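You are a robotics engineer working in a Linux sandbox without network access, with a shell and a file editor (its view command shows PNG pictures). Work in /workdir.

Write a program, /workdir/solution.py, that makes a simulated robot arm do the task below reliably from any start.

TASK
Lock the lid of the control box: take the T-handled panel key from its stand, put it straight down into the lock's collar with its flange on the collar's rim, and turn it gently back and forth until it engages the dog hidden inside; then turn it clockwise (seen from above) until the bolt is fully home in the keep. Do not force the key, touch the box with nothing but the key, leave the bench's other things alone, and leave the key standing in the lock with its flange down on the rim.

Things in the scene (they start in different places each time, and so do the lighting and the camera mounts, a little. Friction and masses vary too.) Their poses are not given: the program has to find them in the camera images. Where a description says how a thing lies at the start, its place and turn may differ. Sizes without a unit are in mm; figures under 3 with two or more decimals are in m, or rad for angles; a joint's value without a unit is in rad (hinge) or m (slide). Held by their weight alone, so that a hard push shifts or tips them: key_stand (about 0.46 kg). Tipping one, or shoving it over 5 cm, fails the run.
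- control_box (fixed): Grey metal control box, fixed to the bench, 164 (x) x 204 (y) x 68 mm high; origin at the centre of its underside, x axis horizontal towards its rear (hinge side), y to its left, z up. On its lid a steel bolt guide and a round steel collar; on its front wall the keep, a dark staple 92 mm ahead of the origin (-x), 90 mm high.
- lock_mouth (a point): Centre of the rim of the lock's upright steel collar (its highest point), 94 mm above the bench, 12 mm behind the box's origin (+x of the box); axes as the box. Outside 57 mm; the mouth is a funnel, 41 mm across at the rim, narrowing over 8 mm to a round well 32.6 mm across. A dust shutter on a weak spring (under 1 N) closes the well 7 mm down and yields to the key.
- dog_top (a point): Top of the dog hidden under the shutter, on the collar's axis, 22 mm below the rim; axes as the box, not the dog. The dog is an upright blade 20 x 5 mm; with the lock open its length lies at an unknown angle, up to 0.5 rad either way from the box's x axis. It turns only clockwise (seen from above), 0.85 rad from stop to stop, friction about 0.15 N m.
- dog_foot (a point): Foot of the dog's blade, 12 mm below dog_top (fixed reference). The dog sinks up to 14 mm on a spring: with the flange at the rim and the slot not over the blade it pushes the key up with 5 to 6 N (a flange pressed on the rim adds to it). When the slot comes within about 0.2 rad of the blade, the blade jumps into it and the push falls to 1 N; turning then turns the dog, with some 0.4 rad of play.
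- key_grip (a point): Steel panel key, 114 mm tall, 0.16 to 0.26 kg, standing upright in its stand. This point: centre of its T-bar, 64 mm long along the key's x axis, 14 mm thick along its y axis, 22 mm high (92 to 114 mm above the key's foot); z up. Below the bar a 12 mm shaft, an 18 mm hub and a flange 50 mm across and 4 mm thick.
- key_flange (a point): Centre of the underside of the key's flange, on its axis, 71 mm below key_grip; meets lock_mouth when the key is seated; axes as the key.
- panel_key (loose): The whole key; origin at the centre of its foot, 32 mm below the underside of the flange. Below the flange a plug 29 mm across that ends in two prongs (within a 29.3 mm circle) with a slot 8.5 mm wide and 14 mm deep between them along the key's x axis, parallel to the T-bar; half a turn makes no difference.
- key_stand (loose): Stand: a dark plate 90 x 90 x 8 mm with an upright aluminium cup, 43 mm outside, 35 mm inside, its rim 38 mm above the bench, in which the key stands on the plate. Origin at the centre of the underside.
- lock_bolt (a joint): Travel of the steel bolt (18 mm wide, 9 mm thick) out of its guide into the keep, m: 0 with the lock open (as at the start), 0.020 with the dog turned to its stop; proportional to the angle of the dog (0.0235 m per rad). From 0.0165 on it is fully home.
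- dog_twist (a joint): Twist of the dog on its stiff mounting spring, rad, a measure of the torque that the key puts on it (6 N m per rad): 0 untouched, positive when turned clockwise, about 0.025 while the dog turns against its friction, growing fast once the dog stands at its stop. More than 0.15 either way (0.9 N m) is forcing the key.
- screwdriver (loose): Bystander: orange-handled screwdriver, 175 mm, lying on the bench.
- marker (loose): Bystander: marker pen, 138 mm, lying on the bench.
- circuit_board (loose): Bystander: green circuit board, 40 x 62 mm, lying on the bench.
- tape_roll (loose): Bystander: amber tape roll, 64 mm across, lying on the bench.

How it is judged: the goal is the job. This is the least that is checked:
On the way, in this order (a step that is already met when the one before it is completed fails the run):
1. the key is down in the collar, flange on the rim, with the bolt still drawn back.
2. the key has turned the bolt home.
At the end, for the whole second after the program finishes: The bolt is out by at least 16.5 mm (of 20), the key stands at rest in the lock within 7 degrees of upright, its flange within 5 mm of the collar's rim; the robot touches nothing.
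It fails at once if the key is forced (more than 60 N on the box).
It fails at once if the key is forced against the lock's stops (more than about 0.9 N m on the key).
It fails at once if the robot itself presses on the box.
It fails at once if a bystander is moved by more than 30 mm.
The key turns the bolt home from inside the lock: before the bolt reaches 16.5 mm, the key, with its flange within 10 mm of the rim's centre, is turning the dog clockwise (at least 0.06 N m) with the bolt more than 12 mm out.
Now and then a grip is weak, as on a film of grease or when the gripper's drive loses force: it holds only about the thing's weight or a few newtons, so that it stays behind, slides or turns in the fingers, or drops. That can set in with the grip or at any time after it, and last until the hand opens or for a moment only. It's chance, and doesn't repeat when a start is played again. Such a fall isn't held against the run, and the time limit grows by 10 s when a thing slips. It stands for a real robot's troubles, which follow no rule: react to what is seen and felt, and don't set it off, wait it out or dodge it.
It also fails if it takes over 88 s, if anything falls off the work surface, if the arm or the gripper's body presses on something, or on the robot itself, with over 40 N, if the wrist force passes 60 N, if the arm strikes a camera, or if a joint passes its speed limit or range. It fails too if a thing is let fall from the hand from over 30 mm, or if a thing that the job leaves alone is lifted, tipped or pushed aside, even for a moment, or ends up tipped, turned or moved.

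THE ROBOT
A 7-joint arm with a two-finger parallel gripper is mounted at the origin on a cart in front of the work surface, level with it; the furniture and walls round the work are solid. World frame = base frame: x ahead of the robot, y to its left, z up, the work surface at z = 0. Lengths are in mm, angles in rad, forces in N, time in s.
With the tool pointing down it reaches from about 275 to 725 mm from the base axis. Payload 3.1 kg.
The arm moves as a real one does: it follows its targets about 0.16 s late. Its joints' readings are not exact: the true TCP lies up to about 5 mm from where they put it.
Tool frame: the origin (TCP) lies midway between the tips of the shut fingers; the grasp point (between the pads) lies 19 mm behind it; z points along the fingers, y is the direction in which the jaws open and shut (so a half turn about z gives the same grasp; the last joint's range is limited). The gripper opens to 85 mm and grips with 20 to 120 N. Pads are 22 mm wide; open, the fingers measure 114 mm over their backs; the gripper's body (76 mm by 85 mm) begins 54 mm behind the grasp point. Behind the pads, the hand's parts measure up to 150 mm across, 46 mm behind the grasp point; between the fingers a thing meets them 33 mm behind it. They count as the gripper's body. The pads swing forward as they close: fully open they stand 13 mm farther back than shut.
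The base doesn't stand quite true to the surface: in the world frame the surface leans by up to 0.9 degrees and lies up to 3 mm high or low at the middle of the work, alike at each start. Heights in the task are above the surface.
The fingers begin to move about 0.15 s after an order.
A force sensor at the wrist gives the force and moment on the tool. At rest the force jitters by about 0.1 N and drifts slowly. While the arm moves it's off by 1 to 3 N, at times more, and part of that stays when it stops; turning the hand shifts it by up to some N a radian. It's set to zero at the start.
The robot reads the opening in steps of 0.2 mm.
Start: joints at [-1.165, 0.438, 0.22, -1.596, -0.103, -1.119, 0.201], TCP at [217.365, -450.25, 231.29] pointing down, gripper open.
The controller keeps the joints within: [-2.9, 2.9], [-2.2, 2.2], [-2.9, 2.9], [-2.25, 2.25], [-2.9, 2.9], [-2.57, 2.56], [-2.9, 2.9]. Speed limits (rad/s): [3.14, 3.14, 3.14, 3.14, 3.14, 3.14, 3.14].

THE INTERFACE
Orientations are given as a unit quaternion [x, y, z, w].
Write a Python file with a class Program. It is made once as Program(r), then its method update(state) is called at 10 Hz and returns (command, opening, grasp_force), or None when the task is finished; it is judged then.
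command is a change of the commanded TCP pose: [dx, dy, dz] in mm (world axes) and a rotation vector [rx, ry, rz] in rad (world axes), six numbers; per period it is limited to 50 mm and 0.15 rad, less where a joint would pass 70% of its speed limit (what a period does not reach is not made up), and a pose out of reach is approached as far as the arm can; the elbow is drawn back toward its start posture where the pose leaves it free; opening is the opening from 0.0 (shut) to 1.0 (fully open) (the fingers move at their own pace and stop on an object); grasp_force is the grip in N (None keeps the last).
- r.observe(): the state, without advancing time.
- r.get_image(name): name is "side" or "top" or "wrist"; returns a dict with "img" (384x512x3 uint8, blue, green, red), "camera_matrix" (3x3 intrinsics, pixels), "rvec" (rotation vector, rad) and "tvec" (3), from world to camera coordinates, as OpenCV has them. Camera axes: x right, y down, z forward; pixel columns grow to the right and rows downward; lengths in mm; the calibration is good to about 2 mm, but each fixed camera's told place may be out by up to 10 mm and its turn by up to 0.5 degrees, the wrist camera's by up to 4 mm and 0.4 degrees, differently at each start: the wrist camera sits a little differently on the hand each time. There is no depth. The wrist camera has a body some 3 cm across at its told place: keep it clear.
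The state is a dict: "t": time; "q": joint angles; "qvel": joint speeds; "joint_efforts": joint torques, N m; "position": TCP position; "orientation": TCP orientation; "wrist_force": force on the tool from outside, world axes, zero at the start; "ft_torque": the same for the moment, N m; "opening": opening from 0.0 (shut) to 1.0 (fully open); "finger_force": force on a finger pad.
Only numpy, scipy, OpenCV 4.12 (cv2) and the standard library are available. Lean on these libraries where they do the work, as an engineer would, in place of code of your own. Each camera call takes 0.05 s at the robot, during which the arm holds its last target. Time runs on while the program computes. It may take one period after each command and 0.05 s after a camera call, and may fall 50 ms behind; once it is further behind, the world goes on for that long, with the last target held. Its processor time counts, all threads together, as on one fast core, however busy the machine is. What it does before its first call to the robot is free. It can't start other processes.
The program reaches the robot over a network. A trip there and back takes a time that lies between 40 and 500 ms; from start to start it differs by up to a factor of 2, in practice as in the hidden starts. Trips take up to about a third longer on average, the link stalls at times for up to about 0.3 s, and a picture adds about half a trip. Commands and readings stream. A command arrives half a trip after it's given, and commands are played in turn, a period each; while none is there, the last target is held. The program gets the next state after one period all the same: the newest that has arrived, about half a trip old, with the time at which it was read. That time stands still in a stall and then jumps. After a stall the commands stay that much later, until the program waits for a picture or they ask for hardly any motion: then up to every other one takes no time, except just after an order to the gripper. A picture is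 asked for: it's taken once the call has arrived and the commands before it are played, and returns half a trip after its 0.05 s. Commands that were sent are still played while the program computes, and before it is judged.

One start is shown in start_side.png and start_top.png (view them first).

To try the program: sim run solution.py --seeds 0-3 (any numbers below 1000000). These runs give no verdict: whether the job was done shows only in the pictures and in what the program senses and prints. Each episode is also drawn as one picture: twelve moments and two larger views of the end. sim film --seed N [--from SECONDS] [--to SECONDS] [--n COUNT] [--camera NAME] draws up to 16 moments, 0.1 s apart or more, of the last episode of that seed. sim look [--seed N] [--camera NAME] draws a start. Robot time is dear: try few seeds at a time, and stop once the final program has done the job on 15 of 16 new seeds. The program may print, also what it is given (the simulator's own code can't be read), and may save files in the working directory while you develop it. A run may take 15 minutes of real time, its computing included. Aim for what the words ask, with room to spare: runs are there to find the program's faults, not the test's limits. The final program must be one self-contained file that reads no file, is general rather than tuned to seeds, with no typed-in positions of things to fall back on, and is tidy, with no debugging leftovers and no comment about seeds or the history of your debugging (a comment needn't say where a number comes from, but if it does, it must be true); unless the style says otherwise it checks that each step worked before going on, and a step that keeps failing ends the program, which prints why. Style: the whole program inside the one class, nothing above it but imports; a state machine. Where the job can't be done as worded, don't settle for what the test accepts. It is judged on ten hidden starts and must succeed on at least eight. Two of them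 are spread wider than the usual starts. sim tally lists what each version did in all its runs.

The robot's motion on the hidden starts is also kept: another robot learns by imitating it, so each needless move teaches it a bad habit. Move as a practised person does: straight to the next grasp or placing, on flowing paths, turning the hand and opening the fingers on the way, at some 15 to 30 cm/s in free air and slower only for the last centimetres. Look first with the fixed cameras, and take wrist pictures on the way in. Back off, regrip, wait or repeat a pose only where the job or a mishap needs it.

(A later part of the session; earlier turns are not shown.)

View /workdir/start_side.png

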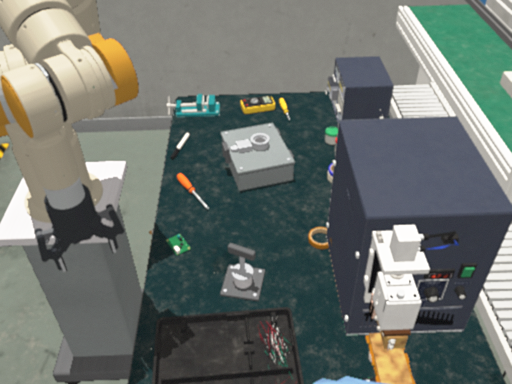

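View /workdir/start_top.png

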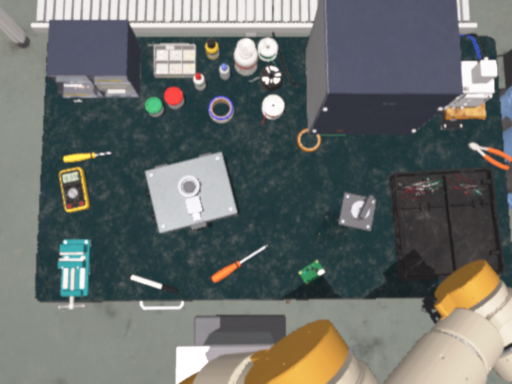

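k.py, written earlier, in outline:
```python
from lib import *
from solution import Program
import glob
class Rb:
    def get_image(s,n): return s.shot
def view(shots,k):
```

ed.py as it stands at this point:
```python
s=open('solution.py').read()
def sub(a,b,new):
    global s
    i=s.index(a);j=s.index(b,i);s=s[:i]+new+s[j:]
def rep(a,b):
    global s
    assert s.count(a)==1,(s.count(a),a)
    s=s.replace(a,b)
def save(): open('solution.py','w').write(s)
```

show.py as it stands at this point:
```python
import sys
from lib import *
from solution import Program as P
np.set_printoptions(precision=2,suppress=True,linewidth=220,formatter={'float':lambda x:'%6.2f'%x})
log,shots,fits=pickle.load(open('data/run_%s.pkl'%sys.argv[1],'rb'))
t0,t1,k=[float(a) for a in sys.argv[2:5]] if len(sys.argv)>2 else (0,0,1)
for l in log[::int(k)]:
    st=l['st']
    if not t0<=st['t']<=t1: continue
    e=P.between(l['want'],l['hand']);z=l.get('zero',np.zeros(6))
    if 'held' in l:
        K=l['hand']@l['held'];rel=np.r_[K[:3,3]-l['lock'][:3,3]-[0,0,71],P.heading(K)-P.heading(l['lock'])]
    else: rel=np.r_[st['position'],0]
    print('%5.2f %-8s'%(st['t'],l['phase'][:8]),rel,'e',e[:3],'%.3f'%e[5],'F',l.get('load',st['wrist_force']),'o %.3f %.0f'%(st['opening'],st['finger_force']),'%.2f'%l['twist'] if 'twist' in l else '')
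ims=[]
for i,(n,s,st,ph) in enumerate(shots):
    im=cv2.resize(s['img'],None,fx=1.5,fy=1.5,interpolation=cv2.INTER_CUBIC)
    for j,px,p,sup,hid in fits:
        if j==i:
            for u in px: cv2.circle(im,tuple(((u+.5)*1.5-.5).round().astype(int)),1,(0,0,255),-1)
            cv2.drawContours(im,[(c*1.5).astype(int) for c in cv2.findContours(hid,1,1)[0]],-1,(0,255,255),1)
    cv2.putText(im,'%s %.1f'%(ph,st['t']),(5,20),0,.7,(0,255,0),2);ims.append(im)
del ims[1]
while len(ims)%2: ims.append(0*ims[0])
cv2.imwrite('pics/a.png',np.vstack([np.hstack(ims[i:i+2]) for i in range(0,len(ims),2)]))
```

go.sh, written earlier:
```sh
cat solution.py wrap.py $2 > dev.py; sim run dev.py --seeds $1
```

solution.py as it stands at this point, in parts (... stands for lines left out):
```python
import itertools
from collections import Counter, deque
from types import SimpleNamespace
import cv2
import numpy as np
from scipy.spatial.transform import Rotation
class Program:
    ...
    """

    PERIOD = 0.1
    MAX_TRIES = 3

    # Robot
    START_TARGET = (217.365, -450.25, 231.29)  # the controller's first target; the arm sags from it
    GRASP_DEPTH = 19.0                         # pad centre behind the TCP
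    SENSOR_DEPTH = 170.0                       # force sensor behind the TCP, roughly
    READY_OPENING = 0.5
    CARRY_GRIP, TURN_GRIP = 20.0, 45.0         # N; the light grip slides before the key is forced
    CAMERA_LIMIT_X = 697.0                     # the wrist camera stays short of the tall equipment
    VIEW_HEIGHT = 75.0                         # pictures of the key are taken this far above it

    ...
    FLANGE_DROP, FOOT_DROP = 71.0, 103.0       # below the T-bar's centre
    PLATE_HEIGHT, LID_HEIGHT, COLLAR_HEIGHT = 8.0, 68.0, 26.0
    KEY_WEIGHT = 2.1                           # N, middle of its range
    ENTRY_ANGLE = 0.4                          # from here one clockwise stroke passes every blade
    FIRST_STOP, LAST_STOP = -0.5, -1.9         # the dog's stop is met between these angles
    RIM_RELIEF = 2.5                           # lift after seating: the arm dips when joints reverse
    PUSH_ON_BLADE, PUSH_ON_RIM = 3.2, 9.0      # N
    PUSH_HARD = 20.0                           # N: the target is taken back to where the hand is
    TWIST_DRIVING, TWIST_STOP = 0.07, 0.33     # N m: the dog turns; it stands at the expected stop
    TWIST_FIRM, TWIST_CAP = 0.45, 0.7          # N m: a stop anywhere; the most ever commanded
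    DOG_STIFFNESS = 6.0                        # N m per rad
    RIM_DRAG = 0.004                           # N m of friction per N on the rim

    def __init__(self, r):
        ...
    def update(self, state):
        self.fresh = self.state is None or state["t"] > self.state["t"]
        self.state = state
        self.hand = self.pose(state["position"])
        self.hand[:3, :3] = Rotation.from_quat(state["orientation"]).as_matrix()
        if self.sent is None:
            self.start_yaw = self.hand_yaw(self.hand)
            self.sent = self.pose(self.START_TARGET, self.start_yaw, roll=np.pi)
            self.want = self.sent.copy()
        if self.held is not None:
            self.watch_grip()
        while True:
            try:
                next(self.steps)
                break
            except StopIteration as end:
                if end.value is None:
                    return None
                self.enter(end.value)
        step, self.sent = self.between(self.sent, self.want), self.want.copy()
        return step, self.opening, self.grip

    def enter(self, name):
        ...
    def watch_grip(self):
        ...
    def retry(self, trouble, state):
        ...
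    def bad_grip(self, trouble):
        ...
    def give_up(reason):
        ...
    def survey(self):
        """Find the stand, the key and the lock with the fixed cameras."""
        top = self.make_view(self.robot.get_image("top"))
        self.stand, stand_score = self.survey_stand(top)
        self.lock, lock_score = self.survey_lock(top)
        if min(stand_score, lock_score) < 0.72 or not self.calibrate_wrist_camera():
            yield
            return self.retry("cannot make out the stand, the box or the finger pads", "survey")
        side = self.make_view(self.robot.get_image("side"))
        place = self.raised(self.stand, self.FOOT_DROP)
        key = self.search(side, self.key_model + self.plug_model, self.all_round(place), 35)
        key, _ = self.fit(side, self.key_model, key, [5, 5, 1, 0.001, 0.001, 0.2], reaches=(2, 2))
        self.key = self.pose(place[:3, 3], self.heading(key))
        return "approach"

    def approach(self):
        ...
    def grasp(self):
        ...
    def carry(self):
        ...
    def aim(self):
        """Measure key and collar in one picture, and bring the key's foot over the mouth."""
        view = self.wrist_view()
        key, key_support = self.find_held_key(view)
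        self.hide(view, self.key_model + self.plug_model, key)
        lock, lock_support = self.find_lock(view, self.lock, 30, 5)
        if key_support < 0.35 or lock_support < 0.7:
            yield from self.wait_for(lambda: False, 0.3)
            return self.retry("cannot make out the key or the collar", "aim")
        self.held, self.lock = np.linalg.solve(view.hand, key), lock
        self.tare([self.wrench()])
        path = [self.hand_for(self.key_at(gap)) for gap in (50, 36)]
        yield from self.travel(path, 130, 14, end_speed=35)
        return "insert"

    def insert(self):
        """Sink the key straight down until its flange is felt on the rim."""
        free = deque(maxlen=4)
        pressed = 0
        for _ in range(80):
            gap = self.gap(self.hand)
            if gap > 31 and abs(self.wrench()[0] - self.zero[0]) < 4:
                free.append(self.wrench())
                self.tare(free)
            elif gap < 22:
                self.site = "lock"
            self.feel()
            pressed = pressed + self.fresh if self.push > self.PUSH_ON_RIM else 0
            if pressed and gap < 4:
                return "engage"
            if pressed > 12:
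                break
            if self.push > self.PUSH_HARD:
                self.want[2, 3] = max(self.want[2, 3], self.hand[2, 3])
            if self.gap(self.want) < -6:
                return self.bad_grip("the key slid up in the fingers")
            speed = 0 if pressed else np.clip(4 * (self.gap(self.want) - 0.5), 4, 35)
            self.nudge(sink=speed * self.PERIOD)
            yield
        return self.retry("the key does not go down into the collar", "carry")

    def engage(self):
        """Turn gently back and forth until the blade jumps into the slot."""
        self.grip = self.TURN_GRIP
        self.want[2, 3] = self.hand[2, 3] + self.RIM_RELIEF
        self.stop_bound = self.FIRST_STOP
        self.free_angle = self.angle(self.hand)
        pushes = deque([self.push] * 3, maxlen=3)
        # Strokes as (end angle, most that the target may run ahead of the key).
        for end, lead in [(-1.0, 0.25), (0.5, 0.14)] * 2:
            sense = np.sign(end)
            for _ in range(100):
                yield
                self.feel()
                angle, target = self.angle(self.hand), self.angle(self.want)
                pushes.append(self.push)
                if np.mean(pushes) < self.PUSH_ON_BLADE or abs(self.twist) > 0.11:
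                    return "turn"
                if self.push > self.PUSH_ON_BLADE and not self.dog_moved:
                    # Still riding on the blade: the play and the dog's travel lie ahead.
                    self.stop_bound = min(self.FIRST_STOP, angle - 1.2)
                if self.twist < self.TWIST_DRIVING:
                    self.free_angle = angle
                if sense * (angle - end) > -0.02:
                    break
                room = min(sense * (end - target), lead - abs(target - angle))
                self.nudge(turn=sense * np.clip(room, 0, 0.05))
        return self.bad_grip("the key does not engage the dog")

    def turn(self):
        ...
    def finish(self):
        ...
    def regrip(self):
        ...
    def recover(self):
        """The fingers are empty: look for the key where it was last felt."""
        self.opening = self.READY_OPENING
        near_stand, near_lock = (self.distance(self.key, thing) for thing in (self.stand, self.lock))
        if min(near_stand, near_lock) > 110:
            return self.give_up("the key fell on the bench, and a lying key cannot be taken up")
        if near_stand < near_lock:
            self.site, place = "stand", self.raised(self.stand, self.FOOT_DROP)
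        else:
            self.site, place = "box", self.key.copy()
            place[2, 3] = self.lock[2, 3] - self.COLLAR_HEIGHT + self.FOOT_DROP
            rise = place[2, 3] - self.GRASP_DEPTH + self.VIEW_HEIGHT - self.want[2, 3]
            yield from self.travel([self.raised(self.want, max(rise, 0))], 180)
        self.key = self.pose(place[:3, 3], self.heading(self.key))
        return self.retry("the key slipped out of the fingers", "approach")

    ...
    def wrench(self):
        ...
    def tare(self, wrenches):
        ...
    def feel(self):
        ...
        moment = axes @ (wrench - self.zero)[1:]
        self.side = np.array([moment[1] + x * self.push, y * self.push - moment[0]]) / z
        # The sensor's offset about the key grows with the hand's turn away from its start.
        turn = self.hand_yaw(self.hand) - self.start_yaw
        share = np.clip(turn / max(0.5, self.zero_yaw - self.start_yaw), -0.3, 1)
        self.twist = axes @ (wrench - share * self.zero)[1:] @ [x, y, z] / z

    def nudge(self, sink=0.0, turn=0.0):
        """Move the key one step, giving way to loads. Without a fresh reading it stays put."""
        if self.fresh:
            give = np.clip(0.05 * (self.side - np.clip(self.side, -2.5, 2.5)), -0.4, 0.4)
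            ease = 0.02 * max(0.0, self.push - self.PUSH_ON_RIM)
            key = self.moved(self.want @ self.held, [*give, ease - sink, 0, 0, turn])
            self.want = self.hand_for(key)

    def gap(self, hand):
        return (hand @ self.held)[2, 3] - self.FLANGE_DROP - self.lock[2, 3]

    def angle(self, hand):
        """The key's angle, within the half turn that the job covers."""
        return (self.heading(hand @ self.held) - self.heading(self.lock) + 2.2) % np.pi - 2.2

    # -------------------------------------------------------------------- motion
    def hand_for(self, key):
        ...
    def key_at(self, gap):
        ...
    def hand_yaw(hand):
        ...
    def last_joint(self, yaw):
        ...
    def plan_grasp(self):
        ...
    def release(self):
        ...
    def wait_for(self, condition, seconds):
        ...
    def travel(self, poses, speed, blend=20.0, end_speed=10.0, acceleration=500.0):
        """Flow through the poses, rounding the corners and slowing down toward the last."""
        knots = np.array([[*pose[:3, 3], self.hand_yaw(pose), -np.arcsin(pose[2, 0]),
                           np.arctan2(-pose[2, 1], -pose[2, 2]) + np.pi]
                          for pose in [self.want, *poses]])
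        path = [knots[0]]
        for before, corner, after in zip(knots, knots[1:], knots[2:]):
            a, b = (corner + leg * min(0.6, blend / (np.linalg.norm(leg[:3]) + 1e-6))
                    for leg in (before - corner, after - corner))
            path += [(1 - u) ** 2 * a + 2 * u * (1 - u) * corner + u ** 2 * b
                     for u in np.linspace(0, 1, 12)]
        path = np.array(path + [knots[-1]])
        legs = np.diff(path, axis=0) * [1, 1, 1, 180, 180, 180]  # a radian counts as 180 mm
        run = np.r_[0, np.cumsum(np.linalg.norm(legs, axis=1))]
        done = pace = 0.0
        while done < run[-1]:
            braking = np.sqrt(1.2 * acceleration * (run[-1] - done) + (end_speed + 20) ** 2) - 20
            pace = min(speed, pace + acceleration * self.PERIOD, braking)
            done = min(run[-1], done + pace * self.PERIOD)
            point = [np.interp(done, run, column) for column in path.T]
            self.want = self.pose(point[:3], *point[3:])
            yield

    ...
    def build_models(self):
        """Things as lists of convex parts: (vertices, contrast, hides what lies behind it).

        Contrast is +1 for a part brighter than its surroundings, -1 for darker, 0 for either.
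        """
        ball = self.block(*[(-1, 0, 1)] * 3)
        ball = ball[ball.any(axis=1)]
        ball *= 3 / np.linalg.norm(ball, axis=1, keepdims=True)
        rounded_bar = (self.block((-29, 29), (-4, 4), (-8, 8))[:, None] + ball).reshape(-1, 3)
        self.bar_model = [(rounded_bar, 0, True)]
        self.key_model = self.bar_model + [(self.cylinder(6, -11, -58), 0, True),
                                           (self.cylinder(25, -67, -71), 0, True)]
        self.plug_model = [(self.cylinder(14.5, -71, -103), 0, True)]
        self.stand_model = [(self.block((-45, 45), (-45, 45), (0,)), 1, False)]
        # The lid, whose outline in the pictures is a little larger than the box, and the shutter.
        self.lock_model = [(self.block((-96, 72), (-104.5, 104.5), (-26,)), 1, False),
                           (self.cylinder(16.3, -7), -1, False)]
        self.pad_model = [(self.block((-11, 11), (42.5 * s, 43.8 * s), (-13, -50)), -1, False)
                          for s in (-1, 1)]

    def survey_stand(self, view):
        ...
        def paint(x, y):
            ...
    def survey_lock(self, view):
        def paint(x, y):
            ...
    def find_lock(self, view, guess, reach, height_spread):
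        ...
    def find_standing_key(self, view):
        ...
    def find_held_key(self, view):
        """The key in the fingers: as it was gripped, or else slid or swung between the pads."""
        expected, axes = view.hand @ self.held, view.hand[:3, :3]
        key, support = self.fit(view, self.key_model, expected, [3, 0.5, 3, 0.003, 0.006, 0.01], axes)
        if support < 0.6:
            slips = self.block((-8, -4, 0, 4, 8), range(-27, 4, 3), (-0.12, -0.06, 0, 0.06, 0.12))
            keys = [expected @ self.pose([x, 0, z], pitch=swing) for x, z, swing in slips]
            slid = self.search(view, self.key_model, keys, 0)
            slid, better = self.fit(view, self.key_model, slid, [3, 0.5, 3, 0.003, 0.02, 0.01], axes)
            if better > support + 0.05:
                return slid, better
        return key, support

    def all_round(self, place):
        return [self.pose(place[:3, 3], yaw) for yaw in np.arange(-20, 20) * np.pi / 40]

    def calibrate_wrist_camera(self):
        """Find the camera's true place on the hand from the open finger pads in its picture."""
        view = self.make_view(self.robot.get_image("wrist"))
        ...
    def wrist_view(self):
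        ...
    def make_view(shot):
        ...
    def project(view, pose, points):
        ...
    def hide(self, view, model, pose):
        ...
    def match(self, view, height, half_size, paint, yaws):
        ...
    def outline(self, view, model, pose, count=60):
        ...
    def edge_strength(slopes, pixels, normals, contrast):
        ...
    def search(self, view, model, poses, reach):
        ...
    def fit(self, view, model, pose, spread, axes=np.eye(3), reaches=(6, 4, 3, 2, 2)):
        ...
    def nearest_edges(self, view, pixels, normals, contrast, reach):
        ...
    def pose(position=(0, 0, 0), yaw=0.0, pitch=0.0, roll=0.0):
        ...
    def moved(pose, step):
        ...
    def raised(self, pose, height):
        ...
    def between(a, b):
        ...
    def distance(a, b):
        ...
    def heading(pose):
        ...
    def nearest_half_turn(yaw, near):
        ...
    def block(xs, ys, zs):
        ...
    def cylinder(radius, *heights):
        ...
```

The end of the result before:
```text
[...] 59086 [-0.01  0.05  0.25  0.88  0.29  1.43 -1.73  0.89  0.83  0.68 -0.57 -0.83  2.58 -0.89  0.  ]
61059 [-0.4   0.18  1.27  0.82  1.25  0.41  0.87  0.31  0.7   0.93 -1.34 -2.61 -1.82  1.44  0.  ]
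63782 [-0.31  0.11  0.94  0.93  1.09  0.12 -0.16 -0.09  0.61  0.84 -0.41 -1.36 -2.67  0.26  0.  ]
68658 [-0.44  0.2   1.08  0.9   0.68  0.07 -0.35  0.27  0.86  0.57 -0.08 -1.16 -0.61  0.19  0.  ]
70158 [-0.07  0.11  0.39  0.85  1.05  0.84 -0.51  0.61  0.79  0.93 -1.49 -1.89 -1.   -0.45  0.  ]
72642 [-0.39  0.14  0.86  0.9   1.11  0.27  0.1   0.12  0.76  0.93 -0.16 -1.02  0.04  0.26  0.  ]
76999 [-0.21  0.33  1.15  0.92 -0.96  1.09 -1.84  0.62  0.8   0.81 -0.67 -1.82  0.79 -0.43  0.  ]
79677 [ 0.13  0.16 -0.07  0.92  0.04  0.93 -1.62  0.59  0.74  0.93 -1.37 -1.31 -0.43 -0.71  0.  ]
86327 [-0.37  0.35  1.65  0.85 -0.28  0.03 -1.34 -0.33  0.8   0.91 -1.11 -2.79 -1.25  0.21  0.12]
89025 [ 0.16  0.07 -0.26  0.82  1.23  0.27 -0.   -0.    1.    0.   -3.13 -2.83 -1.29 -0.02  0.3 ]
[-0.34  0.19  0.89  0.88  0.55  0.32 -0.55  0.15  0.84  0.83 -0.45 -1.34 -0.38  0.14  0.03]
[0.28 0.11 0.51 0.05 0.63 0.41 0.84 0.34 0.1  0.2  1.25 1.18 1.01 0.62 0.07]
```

```bash
cd /workdir; cat > k2.py <<'E'
from k import *
D=[]
for n,log,shots,fits in runs():
    c=[l for l in log if l['phase']=='carry'][0];e=[l for l in log if l['phase']=='engage'][0]
    D.append((n,view(shots,4),c['held'],e))
dark=[(P.bar_model[0][0],-1,True)]+P.key_model[2:]
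for name,m in(('any',P.key_model),('dark',dark)):
  for sp in([3,.5,3,.003,.006,.01],[3,1,3,.01,.02,.01],[3,1,1.5,.01,.02,.01],[3,1,3,.01,.01,.01]):
    G=[];S=[];T=[];E=[]
    for n,v,h,e in D:
        k,s=P.fit(v,m,v.hand@h,sp,v.hand[:3,:3]);hh=np.linalg.solve(v.hand,k)
        G.append((e['hand']@hh)[2,3]-71-e['lock'][2,3]);S.append(s);T.append(P.between(h,hh)[4])
        k2,s2=P.fit(v,m,v.hand@h@P.pose([0,0,5]),sp,v.hand[:3,:3]);E.append((k2-k)[2,3])
    print(name,sp,'gap %.2f sd %.2f'%(np.mean(G),np.std(G)),np.round([min(G),max(G)],1),'sup %.2f min %.2f'%(np.mean(S),min(S)),'pitch %.3f sd %.3f'%(np.mean(T),np.std(T)),'5mm slip err %.1f max %.1f'%(np.mean(E),max(E)))
E
python3 k2.py
```

```text
any [3, 0.5, 3, 0.003, 0.006, 0.01] gap -0.36 sd 0.96 [-2.2  2.6] sup 0.74 min 0.57 pitch -0.004 sd 0.002 5mm slip err 1.7 max 3.1
any [3, 1, 3, 0.01, 0.02, 0.01] gap -0.94 sd 0.81 [-3.   0.4] sup 0.79 min 0.58 pitch -0.014 sd 0.009 5mm slip err 2.0 max 4.1
any [3, 1, 1.5, 0.01, 0.02, 0.01] gap -0.67 sd 0.86 [-2.2  1.9] sup 0.79 min 0.61 pitch -0.014 sd 0.009 5mm slip err 3.9 max 5.9
any [3, 1, 3, 0.01, 0.01, 0.01] gap -1.04 sd 0.82 [-3.   0.6] sup 0.77 min 0.53 pitch -0.009 sd 0.005 5mm slip err 2.1 max 3.8
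dark [3, 0.5, 3, 0.003, 0.006, 0.01] gap -0.51 sd 0.79 [-1.8  1.9] sup 0.71 min 0.52 pitch -0.004 sd 0.001 5mm slip err 2.1 max 3.7
dark [3, 1, 3, 0.01, 0.02, 0.01] gap -0.74 sd 0.69 [-1.9  0.8] sup 0.78 min 0.53 pitch -0.015 sd 0.009 5mm slip err 2.2 max 3.4
dark [3, 1, 1.5, 0.01, 0.02, 0.01] gap -0.54 sd 0.91 [-2.2  2.6] sup 0.78 min 0.60 pitch -0.015 sd 0.009 5mm slip err 3.9 max 5.0
dark [3, 1, 3, 0.01, 0.01, 0.01] gap -0.87 sd 0.78 [-2.6  1. ] sup 0.76 min 0.50 pitch -0.009 sd 0.004 5mm slip err 2.3 max 3.8
```

```bash
cd /workdir; python3 - <<'E'
from ed import *
sub('''        self.key_model = self.bar_model''','''        self.plug_model''','''        shaft, flange = (self.cylinder(6, -11, -58), 0, True), (self.cylinder(25, -67, -71), 0, True)
        self.key_model = self.bar_model + [shaft, flange]
        self.held_model = [(rounded_bar, -1, True), flange]  # seen against its bright flange
''')
sub('''        key, support = self.fit(view, self.key_model, expected''','''    def all_round''','''        spread = [3, 1, 3, 0.01, 0.02, 0.01]
        fits = [self.fit(view, self.held_model, expected, spread, axes)]
        if fits[0][1] < 0.65:
            slips = self.block((-8, -4, 0, 4, 8), range(-27, 4, 3), (-0.12, -0.06, 0, 0.06, 0.12))
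            keys = [expected @ self.pose([x, 0, z], pitch=swing) for x, z, swing in slips]
            slid = self.search(view, self.held_model, keys, 0)
            fits.append(self.fit(view, self.held_model, slid, spread, axes))
        return fits[-1] if fits[-1][1] > fits[0][1] + 0.05 else fits[0]

''')
sub('''            pressed = pressed + self.fresh''','''            self.nudge(sink''','''            pressing = self.push > self.PUSH_ON_RIM
            if pressing and gap < 5:
                return "engage"
            pressed_periods += pressing and self.fresh
            if self.push > self.PUSH_HARD or pressed_periods > 12:
                break
            if self.gap(self.want) < -6:
                return self.bad_grip("the key slid up in the fingers")
            speed = 0 if pressing else np.clip(2.5 * self.gap(self.want), 4, 35)
''')
rep('        pressed = 0\n','        pressed_periods = 0\n')
rep('''        return self.retry("the key does not go down''','''        self.want[2, 3] = max(self.want[2, 3], self.hand[2, 3])
        return self.retry("the key does not go down''')
rep('PUSH_HARD = 20.0                           # N: the target is taken back to where the hand is','PUSH_HARD = 22.0                           # N: the key has run into something')
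rep('''        # Strokes as (end angle, most that the target may run ahead of the key).
        for end, lead in [(-1.0, 0.25), (0.5, 0.14)] * 2:''','''        # Strokes: the end angle, how far the target may lead the key, and how far off the stop
        # is at least while the key still rides on the blade.
        for end, lead, to_stop in [(-1.0, 0.25, 1.2), (0.5, 0.14, 0.8)] * 2:''')
rep('''                    # Still riding on the blade: the play and the dog's travel lie ahead.
''','')
rep('angle - 1.2)','angle - to_stop)')
rep('the key fell on the bench, and a lying key cannot be taken up','the key fell on the way, and a lying key cannot be taken up')
save()
E
cat > branch.py <<'E'

_S=Program
class Program(_S):
    """dev only: force rare branches"""
    def key_at(s,gap):
        k=super().key_at(gap)
        return k@s.pose(yaw=-1.45) if s._id==27921 else k
    def last_joint(s,y): return super().last_joint(y)+(0.8 if s._id==37254 else 0)
E
cat slip.py branch.py > both.py
echo "{63782:('aim',1,4)}" > plan.txt; sh go.sh 2,5,7,209,211 both.py | grep -v -e drawn -e printed -e '^    lock' -e '^    GRIP'
```

```text
seed 2: ran (20.36 s, 0.08 s of it while the program computed)
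  peaks (forces smoothed over 0.04 s; joint_speed as a share of its limit): {'wrist_N': 19.73, 'joint_speed': 0.4}
    id 27921
    0.0 approach | key 0.75 [ 499.151 -147.215  107.9  ] 0.33
    3.3 grasp | 5.0 carry | 7.6 aim | held 0.78 [ 0.441  0.408  0.824  0.001 -0.015  0.001] lock 0.95 [530.763 170.248  97.353] -0.08
    8.6 insert | 11.2 engage | (gap -2.0) 13.2 turn | 17.0 finish | (angle -1.72 swept 1.01 q7 2.30) key 1.00 [ 0.648 -0.842 -0.07 ] -1.57
    Locked: the dog is at its stop and the key stands on the rim.
    peak twist 0.35
seed 5: ran (24.69 s, 0.07 s of it while the program computed)
  peaks (forces smoothed over 0.04 s; joint_speed as a share of its limit): {'wrist_N': 18.0, 'joint_speed': 0.45}
    id 37254
    0.0 approach | key 0.81 [ 409.979 -104.549  108.11 ] 0.05
    3.1 grasp | 5.0 carry | 6.8 aim | held 0.69 [ 1.008  0.506 -1.034  0.004 -0.015  0.003] lock 1.00 [599.892  69.168  95.463] -0.38
    7.6 insert | 10.0 engage | (gap -0.5) 11.9 turn | 13.4 regrip | Trying again: the wrist has no turn left
    14.7 approach | key 0.97 [ 0.951 -1.232 -0.461] 1.53
    17.6 grasp | 19.5 insert | 19.9 engage | (gap -0.5) 20.0 turn | 21.5 finish | (angle -1.66 swept 0.43 q7 -0.64) key 1.00 [ 0.756 -0.161 -0.068] 1.29
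    Locked: the dog is at its stop and the key stands on the rim.
    peak twist 0.68
seed 7: ran (20.64 s, 0.16 s of it while the program computed)
  peaks (forces smoothed over 0.04 s; joint_speed as a share of its limit): {'wrist_N': 50.66, 'joint_speed': 0.2}
    id 63782
    0.0 approach | key 0.75 [ 572.193 -274.05   106.288] 0.26
    3.1 grasp | 5.0 carry | 7.5 aim | held 0.75 [ 0.664  0.259  1.411  0.004 -0.016  0.002] lock 1.00 [633.399 159.07   96.377] -0.17
    [loosen at 7.8]
    8.3 insert | GRIP 8.4417 insert 0.191 15.6
    Trying again: the key does not go down into the collar
    8.4 carry | GRIP 8.525 carry 0.191 27.1
    9.1 aim | held 0.74 [ 3.198  0.03  19.627 -0.013 -0.159 -0.006] lock 0.99 [633.506 159.068  96.443] -0.17
    10.2 insert | 13.4 engage | (gap -3.0) 14.3 turn | 17.2 finish | (angle -0.90 swept 0.97 q7 1.65) key 0.98 [0.203 1.61  1.452] -0.87
    Locked: the dog is at its stop and the key stands on the rim.
    peak twist 0.37
seed 209: ran (19.37 s, 0.07 s of it while the program computed)
  peaks (forces smoothed over 0.04 s; joint_speed as a share of its limit): {'wrist_N': 13.64, 'joint_speed': 0.18}
    id 39604
    0.0 approach | key 0.89 [ 477.808 -348.341  105.759] 0.26
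    2.8 grasp | 4.7 carry | 7.6 aim | held 0.89 [ 0.393  0.28   0.591  0.003 -0.009  0.002] lock 1.00 [640.997 166.144  96.797] 0.11
    8.8 insert | 11.3 engage | (gap -1.1) 11.9 turn | 15.9 finish | (angle -1.05 swept 1.05 q7 1.42) key 1.00 [ 1.169 -0.253  0.316] -0.64
    Locked: the dog is at its stop and the key stands on the rim.
    peak twist 0.40
seed 211: ran (20.44 s, 0.16 s of it while the program computed)
  peaks (forces smoothed over 0.04 s; joint_speed as a share of its limit): {'wrist_N': 21.41, 'joint_speed': 0.2}
    id 59086
    0.0 approach | key 0.89 [ 407.199 -239.792  106.868] -0.89
    2.5 grasp | 4.6 carry | 7.1 aim | held 0.61 [ 0.383  1.288 -0.667  0.003 -0.029  0.004] lock 1.00 [605.785   2.367  93.856] 0.17
    8.2 insert | 10.5 engage | (gap 0.2) 11.4 turn | 16.8 finish | (angle -1.20 swept 1.02 q7 1.26) key 1.00 [ 1.156 -0.464  1.725] -0.76
    Locked: the dog is at its stop and the key stands on the rim.
    peak twist 0.40
5 run
```

```bash
cd /workdir; python3 show.py 37254 18.8 22.5 1; python3 show.py 59086 11 17.2 3
```

```text
18.93 grasp    [600.70  68.52 160.08   0.00] e [ -0.14   0.58  13.08] -0.078 F [  2.45   1.80   1.37] o 0.499 0 0.17
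19.03 grasp    [600.83  68.14 153.13   0.00] e [ -0.01   0.21   6.13] -0.080 F [  2.45   1.80   1.37] o 0.499 0 0.17
19.12 grasp    [600.94  67.76 149.33   0.00] e [  0.10  -0.17   2.33] -0.081 F [  2.45   1.80   1.37] o 0.499 0 0.17
19.21 grasp    [600.19  67.81 147.47   0.00] e [ -0.65  -0.12   0.47] -0.080 F [  2.45   1.80   1.37] o 0.499 0 0.17
19.32 grasp    [598.73  67.73 146.16   0.00] e [ -2.11  -0.21  -0.84] -0.079 F [  2.45   1.80   1.37] o 0.499 0 0.17
19.39 grasp    [598.95  67.79 146.16   0.00] e [ -1.89  -0.15  -0.85] -0.079 F [  2.45   1.80   1.37] o 0.402 0 0.17
19.53 insert   [  0.95  -1.23  -0.46   1.91] e [ -0.44  -0.13   0.32] -0.079 F [ -0.05  -0.40   3.99] o 0.162 25 0.08
19.63 insert   [  0.96  -1.23  -0.45   1.91] e [ -0.43  -0.12   0.73] -0.079 F [ -0.20  -0.23   3.22] o 0.162 25 0.10
19.73 insert   [  0.97  -1.24  -0.45   1.91] e [ -0.43  -0.13   1.13] -0.079 F [ -0.36  -0.26   3.64] o 0.162 25 0.11
19.82 insert   [  1.07  -1.23  -0.44   1.91] e [ -0.32  -0.11   1.54] -0.079 F [ -1.15  -0.28   5.27] o 0.162 25 0.09
19.93 engage   [  1.18  -1.22  -0.45   1.91] e [ -0.20  -0.11  -2.50] -0.079 F [ -2.40  -0.18   9.63] o 0.162 26 0.11
20.03 turn     [  1.26  -1.25  -0.46   1.91] e [ -0.07  -0.17  -2.60] -0.019 F [ -3.42   0.05  13.43] o 0.162 26 0.12
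20.12 turn     [  1.42  -1.22  -0.39   1.91] e [  0.18  -0.17  -2.65] 0.041 F [ -3.93   0.21  15.10] o 0.158 47 0.12
20.23 turn     [  1.39  -1.18  -0.38   1.91] e [  0.22  -0.14  -2.70] 0.071 F [ -3.73  -0.44  12.06] o 0.158 47 0.10
20.32 turn     [  1.61  -0.78  -0.19   1.90] e [  0.45   0.30  -2.51] 0.080 F [ -2.47  -0.88  -0.24] o 0.158 46 0.13
20.43 turn     [  1.71  -0.50   0.92   1.85] e [  0.57   0.59  -1.40] 0.063 F [ -2.81  -0.92  -2.09] o 0.158 47 0.20
20.53 turn     [  1.65  -0.44   1.21   1.81] e [  0.52   0.65  -1.11] 0.058 F [ -2.75  -0.94  -1.62] o 0.158 47 0.18
20.62 turn     [  1.53  -0.40   1.29   1.77] e [  0.39   0.68  -1.04] 0.062 F [ -2.37  -1.17  -2.24] o 0.158 46 0.19
20.73 turn     [  1.44  -0.45   1.67   1.75] e [  0.29   0.62  -0.65] 0.065 F [ -2.34  -0.68  -1.60] o 0.158 46 0.19
20.82 turn     [  1.37  -0.59   1.94   1.71] e [  0.22   0.48  -0.39] 0.064 F [ -2.38  -0.21  -1.43] o 0.158 46 0.19
20.93 turn     [  1.33  -0.59   2.08   1.67] e [  0.19   0.48  -0.25] 0.061 F [ -2.63  -0.03  -0.71] o 0.158 46 0.19
21.02 turn     [  1.31  -0.57   2.09   1.64] e [  0.17   0.50  -0.23] 0.063 F [ -2.57   0.01  -0.09] o 0.158 46 0.19
21.12 turn     [  1.26  -0.63   2.11   1.61] e [  0.12   0.43  -0.21] 0.062 F [ -2.29   0.13  -0.82] o 0.158 47 0.20
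21.23 turn     [  1.20  -0.70   2.15   1.57] e [  0.05   0.36  -0.17] 0.053 F [ -2.20   0.41  -1.32] o 0.158 48 0.28
21.32 turn     [  1.15  -0.74   2.15   1.55] e [ -0.00   0.33  -0.18] 0.045 F [ -2.26   0.61  -1.61] o 0.158 49 0.35
21.43 turn     [  1.15  -0.76   2.16   1.51] e [ -0.01   0.31  -0.16] 0.030 F [ -2.21   0.59  -1.75] o 0.158 51 0.43
21.52 finish   [  1.12  -0.79   2.19   1.48] e [ -0.03   0.30  -0.13] -0.018 F [ -2.21   0.59  -2.48] o 0.158 53 0.54
21.62 finish   [  1.10  -0.82   2.19   1.45] e [ -0.05   0.29  -0.13] -0.061 F [ -2.22   0.70  -2.26] o 0.158 55 0.62
21.73 finish   [  1.08  -0.83   2.20   1.43] e [ -0.07   0.29  -0.12] -0.100 F [ -2.30   0.82  -2.59] o 0.158 56 0.68
21.81 finish   [600.55  68.43 149.59   0.00] e [ -0.06   0.29  -0.12] -0.113 F [ -2.30   0.82  -2.59] o 0.158 57 0.68
21.93 finish   [600.55  68.36 149.61   0.00] e [ -0.05   0.22  -0.10] -0.113 F [ -2.30   0.82  -2.59] o 0.158 57 0.68
22.02 finish   [600.60  68.60 149.59   0.00] e [ -0.00   0.46  -0.12] -0.101 F [ -2.30   0.82  -2.59] o 0.158 56 0.68
22.12 finish   [600.91  69.64 149.60   0.00] e [  0.30   1.50  -0.11] -0.088 F [ -2.30   0.82  -2.59] o 0.158 55 0.68
22.22 finish   [602.42  70.55 150.23   0.00] e [  1.82   2.40  -4.48] -0.085 F [ -2.30   0.82  -2.59] o 0.269 0 0.68
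22.32 finish   [601.64  70.03 149.54   0.00] e [  1.04   1.89 -15.17] -0.082 F [ -2.30   0.82  -2.59] o 0.444 0 0.68
22.43 finish   [601.04  68.93 149.21   0.00] e [  0.43   0.78 -30.50] -0.081 F [ -2.30   0.82  -2.59] o 0.499 0 0.68
11.02 engage   [  0.32  -0.13   0.06   0.40] e [  0.83  -0.42  -3.60] 0.249 F [ -5.25   1.72  24.53] o 0.158 48 -0.03
11.31 engage   [  0.46  -0.01   1.82   0.34] e [  0.98  -0.26  -1.84] 0.250 F [ -2.73  -1.10   1.23] o 0.158 44 -0.01
11.63 turn     [  0.06   0.38   2.28   0.19] e [  0.53   0.08  -1.38] 0.276 F [ -2.04  -1.18   0.45] o 0.158 44 0.01
11.93 turn     [ -0.08   0.32   3.35   0.11] e [  0.33  -0.09  -0.30] 0.378 F [ -1.37  -0.17   0.56] o 0.158 44 0.01
12.22 turn     [ -0.15   0.42   3.35  -0.05] e [  0.18  -0.01  -0.31] 0.402 F [ -1.49  -0.16   0.60] o 0.158 44 0.01
12.53 turn     [ -0.19   0.62   3.29  -0.23] e [  0.06   0.23  -0.37] 0.399 F [ -1.81  -0.06   1.44] o 0.158 44 0.12
12.84 turn     [ -0.17   0.74   3.27  -0.41] e [  0.02   0.40  -0.39] 0.384 F [ -1.87  -0.02   1.53] o 0.158 44 0.18
13.09 turn     [ -0.10   0.80   3.28  -0.56] e [  0.14   0.59  -0.38] 0.265 F [ -1.79   0.01   1.22] o 0.158 44 0.15
13.44 turn     [ -0.04   0.98   3.24  -0.76] e [  0.32   0.94  -0.41] 0.082 F [ -2.00   0.06   2.42] o 0.158 44 0.16
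13.72 turn     [ -0.23   1.12   3.25  -0.82] e [  0.12   1.09  -0.41] 0.082 F [ -0.85  -0.91   2.21] o 0.158 44 0.15
14.02 turn     [ -0.19   1.47   1.55  -0.84] e [  0.12   1.52  -2.10] 0.088 F [  0.84  -1.77   2.63] o 0.158 44 0.16
14.33 turn     [ -0.16   0.94   3.26  -0.90] e [  0.20   1.02  -0.39] 0.079 F [ -0.56   0.69   1.55] o 0.158 44 0.15
14.62 turn     [ -0.31   0.63   3.35  -0.92] e [  0.04   0.70  -0.30] 0.086 F [  0.45   2.16  -0.95] o 0.158 44 0.15
14.93 turn     [ -0.41   0.40   3.44  -0.96] e [ -0.06   0.38  -0.22] 0.080 F [  1.12   3.43  -2.22] o 0.158 44 0.15
15.24 turn     [ -0.36   0.23   3.70  -1.00] e [ -0.01  -0.01   0.04] 0.083 F [  0.87   4.30  -2.41] o 0.158 44 0.16
15.54 turn     [ -0.34   0.19   3.73  -1.04] e [  0.01  -0.37   0.07] 0.079 F [  1.00   4.88  -1.40] o 0.158 44 0.17
15.83 turn     [ -0.37   0.23   3.72  -1.08] e [ -0.02  -0.69   0.07] 0.080 F [  1.30   4.87  -1.28] o 0.158 44 0.16
16.14 turn     [ -0.33   0.34   3.68  -1.11] e [  0.02  -0.91   0.02] 0.080 F [  1.26   4.49  -1.34] o 0.158 45 0.18
16.43 turn     [ -0.42   0.57   3.71  -1.15] e [ -0.07  -0.91   0.05] 0.071 F [  2.03   3.67  -1.61] o 0.158 44 0.23
16.73 turn     [ -0.41   0.80   3.68  -1.18] e [ -0.04  -0.76   0.02] 0.057 F [  2.05   2.74  -1.09] o 0.158 45 0.33
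17.02 finish   [ -0.31   1.02   3.65  -1.21] e [  0.19  -0.48  -0.01] -0.068 F [  1.84   1.70  -0.42] o 0.158 45 0.40
```

```bash
cd /workdir; python3 - <<'E'
from ed import *
rep('''        step, self.sent = self.between(self.sent, self.want), self.want.copy()
''','''        step = self.between(self.sent, self.want)
        step /= max(1.0, np.linalg.norm(step[:3]) / self.MAX_SHIFT, np.linalg.norm(step[3:]) / self.MAX_TURN)
        self.sent = self.moved(self.sent, step)
''')
rep('''    GRASP_DEPTH = 19.0 ''','''    MAX_SHIFT, MAX_TURN = 45.0, 0.14           # per period, within what the controller accepts
    GRASP_DEPTH = 19.0 ''')
rep('[1, 1, 1, 180, 180, 180]  # a radian counts as 180 mm','[1, 1, 1, 210, 210, 210]  # a radian counts as 210 mm')
rep('''        self.want[2, 3] = self.hand[2, 3] + self.RIM_RELIEF
''','''        # The hand's yaw is at rest here, so the record of its target is set true to the reading.
        drift = [0, 0, 0, 0, 0, self.between(self.want, self.hand)[5]]
        self.want, self.sent = self.moved(self.want, drift), self.moved(self.sent, drift)
        self.want[2, 3] = self.turning_height = self.hand[2, 3] + self.RIM_RELIEF
''')
sub('    def nudge(','    def gap(','''    def nudge(self, sink=0.0, turn=0.0):
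        """Move the key one step, giving way to loads. Without a fresh reading it stays put."""
        if not self.fresh:
            return
        if self.push > self.PUSH_ON_RIM:
            sink = -0.02 * (self.push - self.PUSH_ON_RIM)
        elif turn:
            sink = 0.1 * (self.want[2, 3] - self.turning_height)
        give = np.clip(0.05 * (self.side - np.clip(self.side, -2.5, 2.5)), -0.4, 0.4)
        self.want = self.hand_for(self.moved(self.want @ self.held, [*give, -sink, 0, 0, turn]))

''')
rep('''            speed = 0 if pressing else np.clip(2.5 * self.gap(self.want), 4, 35)
            self.nudge(sink=speed * self.PERIOD)
''','''            self.nudge(sink=np.clip(2.5 * self.gap(self.want), 4, 35) * self.PERIOD)
''')
rep('''            yield from self.wait_for(lambda: False, 0.3)
''','''            yield
''')
save()
E
awk 'length>110{print FILENAME": "FNR": "length}' solution.py; echo "{}" > plan.txt; sh go.sh 4,5,8 both.py | grep -v -e drawn -e printed -e '^    lock'
```

```text
seed 4: ran (18.93 s, 0.07 s of it while the program computed)
  peaks (forces smoothed over 0.04 s; joint_speed as a share of its limit): {'wrist_N': 32.04, 'joint_speed': 0.19}
    id 34829
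    0.0 approach | key 0.88 [ 686.899 -215.143  106.919] -0.35
    3.4 grasp | 5.4 carry | 7.6 aim | held 0.89 [ 1.367  0.1   -0.842 -0.    -0.004 -0.001] lock 0.96 [626.35   96.61   96.435] -0.25
    8.8 insert | 11.0 engage | (gap -0.5) 13.5 turn | 15.7 finish | (angle -1.51 swept 0.94 q7 2.25) key 0.98 [1.944 0.858 0.95 ] 1.51
    Locked: the dog is at its stop and the key stands on the rim.
    peak twist 0.55
seed 5: ran (27.79 s, 0.07 s of it while the program computed)
  peaks (forces smoothed over 0.04 s; joint_speed as a share of its limit): {'wrist_N': 19.04, 'joint_speed': 0.4}
    id 37254
    0.0 approach | key 0.83 [ 409.976 -104.556  108.327] 0.05
    3.2 grasp | 5.0 carry | 6.9 aim | held 0.68 [ 0.964  0.472 -1.008  0.004 -0.015  0.003] lock 1.00 [599.905  69.17   95.489] -0.38
    7.8 insert | 10.1 engage | (gap -0.4) 12.0 turn | 13.5 regrip | Trying again: the wrist has no turn left
    14.8 approach | key 0.98 [ 1.052 -1.337 -0.583] 1.52
    18.0 grasp | 20.0 insert | 20.5 engage | (gap -0.6) 21.1 turn | 24.6 finish | (angle -1.70 swept 0.42 q7 -0.71) key 1.00 [ 0.584 -0.779 -0.178] 1.26
    Locked: the dog is at its stop and the key stands on the rim.
    peak twist 0.54
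seed 8: ran (19.98 s, 0.07 s of it while the program computed)
  peaks (forces smoothed over 0.04 s; joint_speed as a share of its limit): {'wrist_N': 18.62, 'joint_speed': 0.25}
    id 43595
    0.0 approach | key 0.90 [ 388.906 -291.2    105.516] -1.31
    2.2 grasp | 4.3 carry | 7.2 aim | held 0.78 [ 0.212  0.736 -0.122 -0.    -0.026  0.003] lock 1.00 [462.405  95.903  95.253] 0.01
    8.2 insert | 10.6 engage | (gap -1.0) 12.0 turn | 16.5 finish | (angle -1.37 swept 0.97 q7 1.73) key 1.00 [ 0.902 -0.155  0.949] -1.13
    Locked: the dog is at its stop and the key stands on the rim.
    peak twist 0.40
3 run
```

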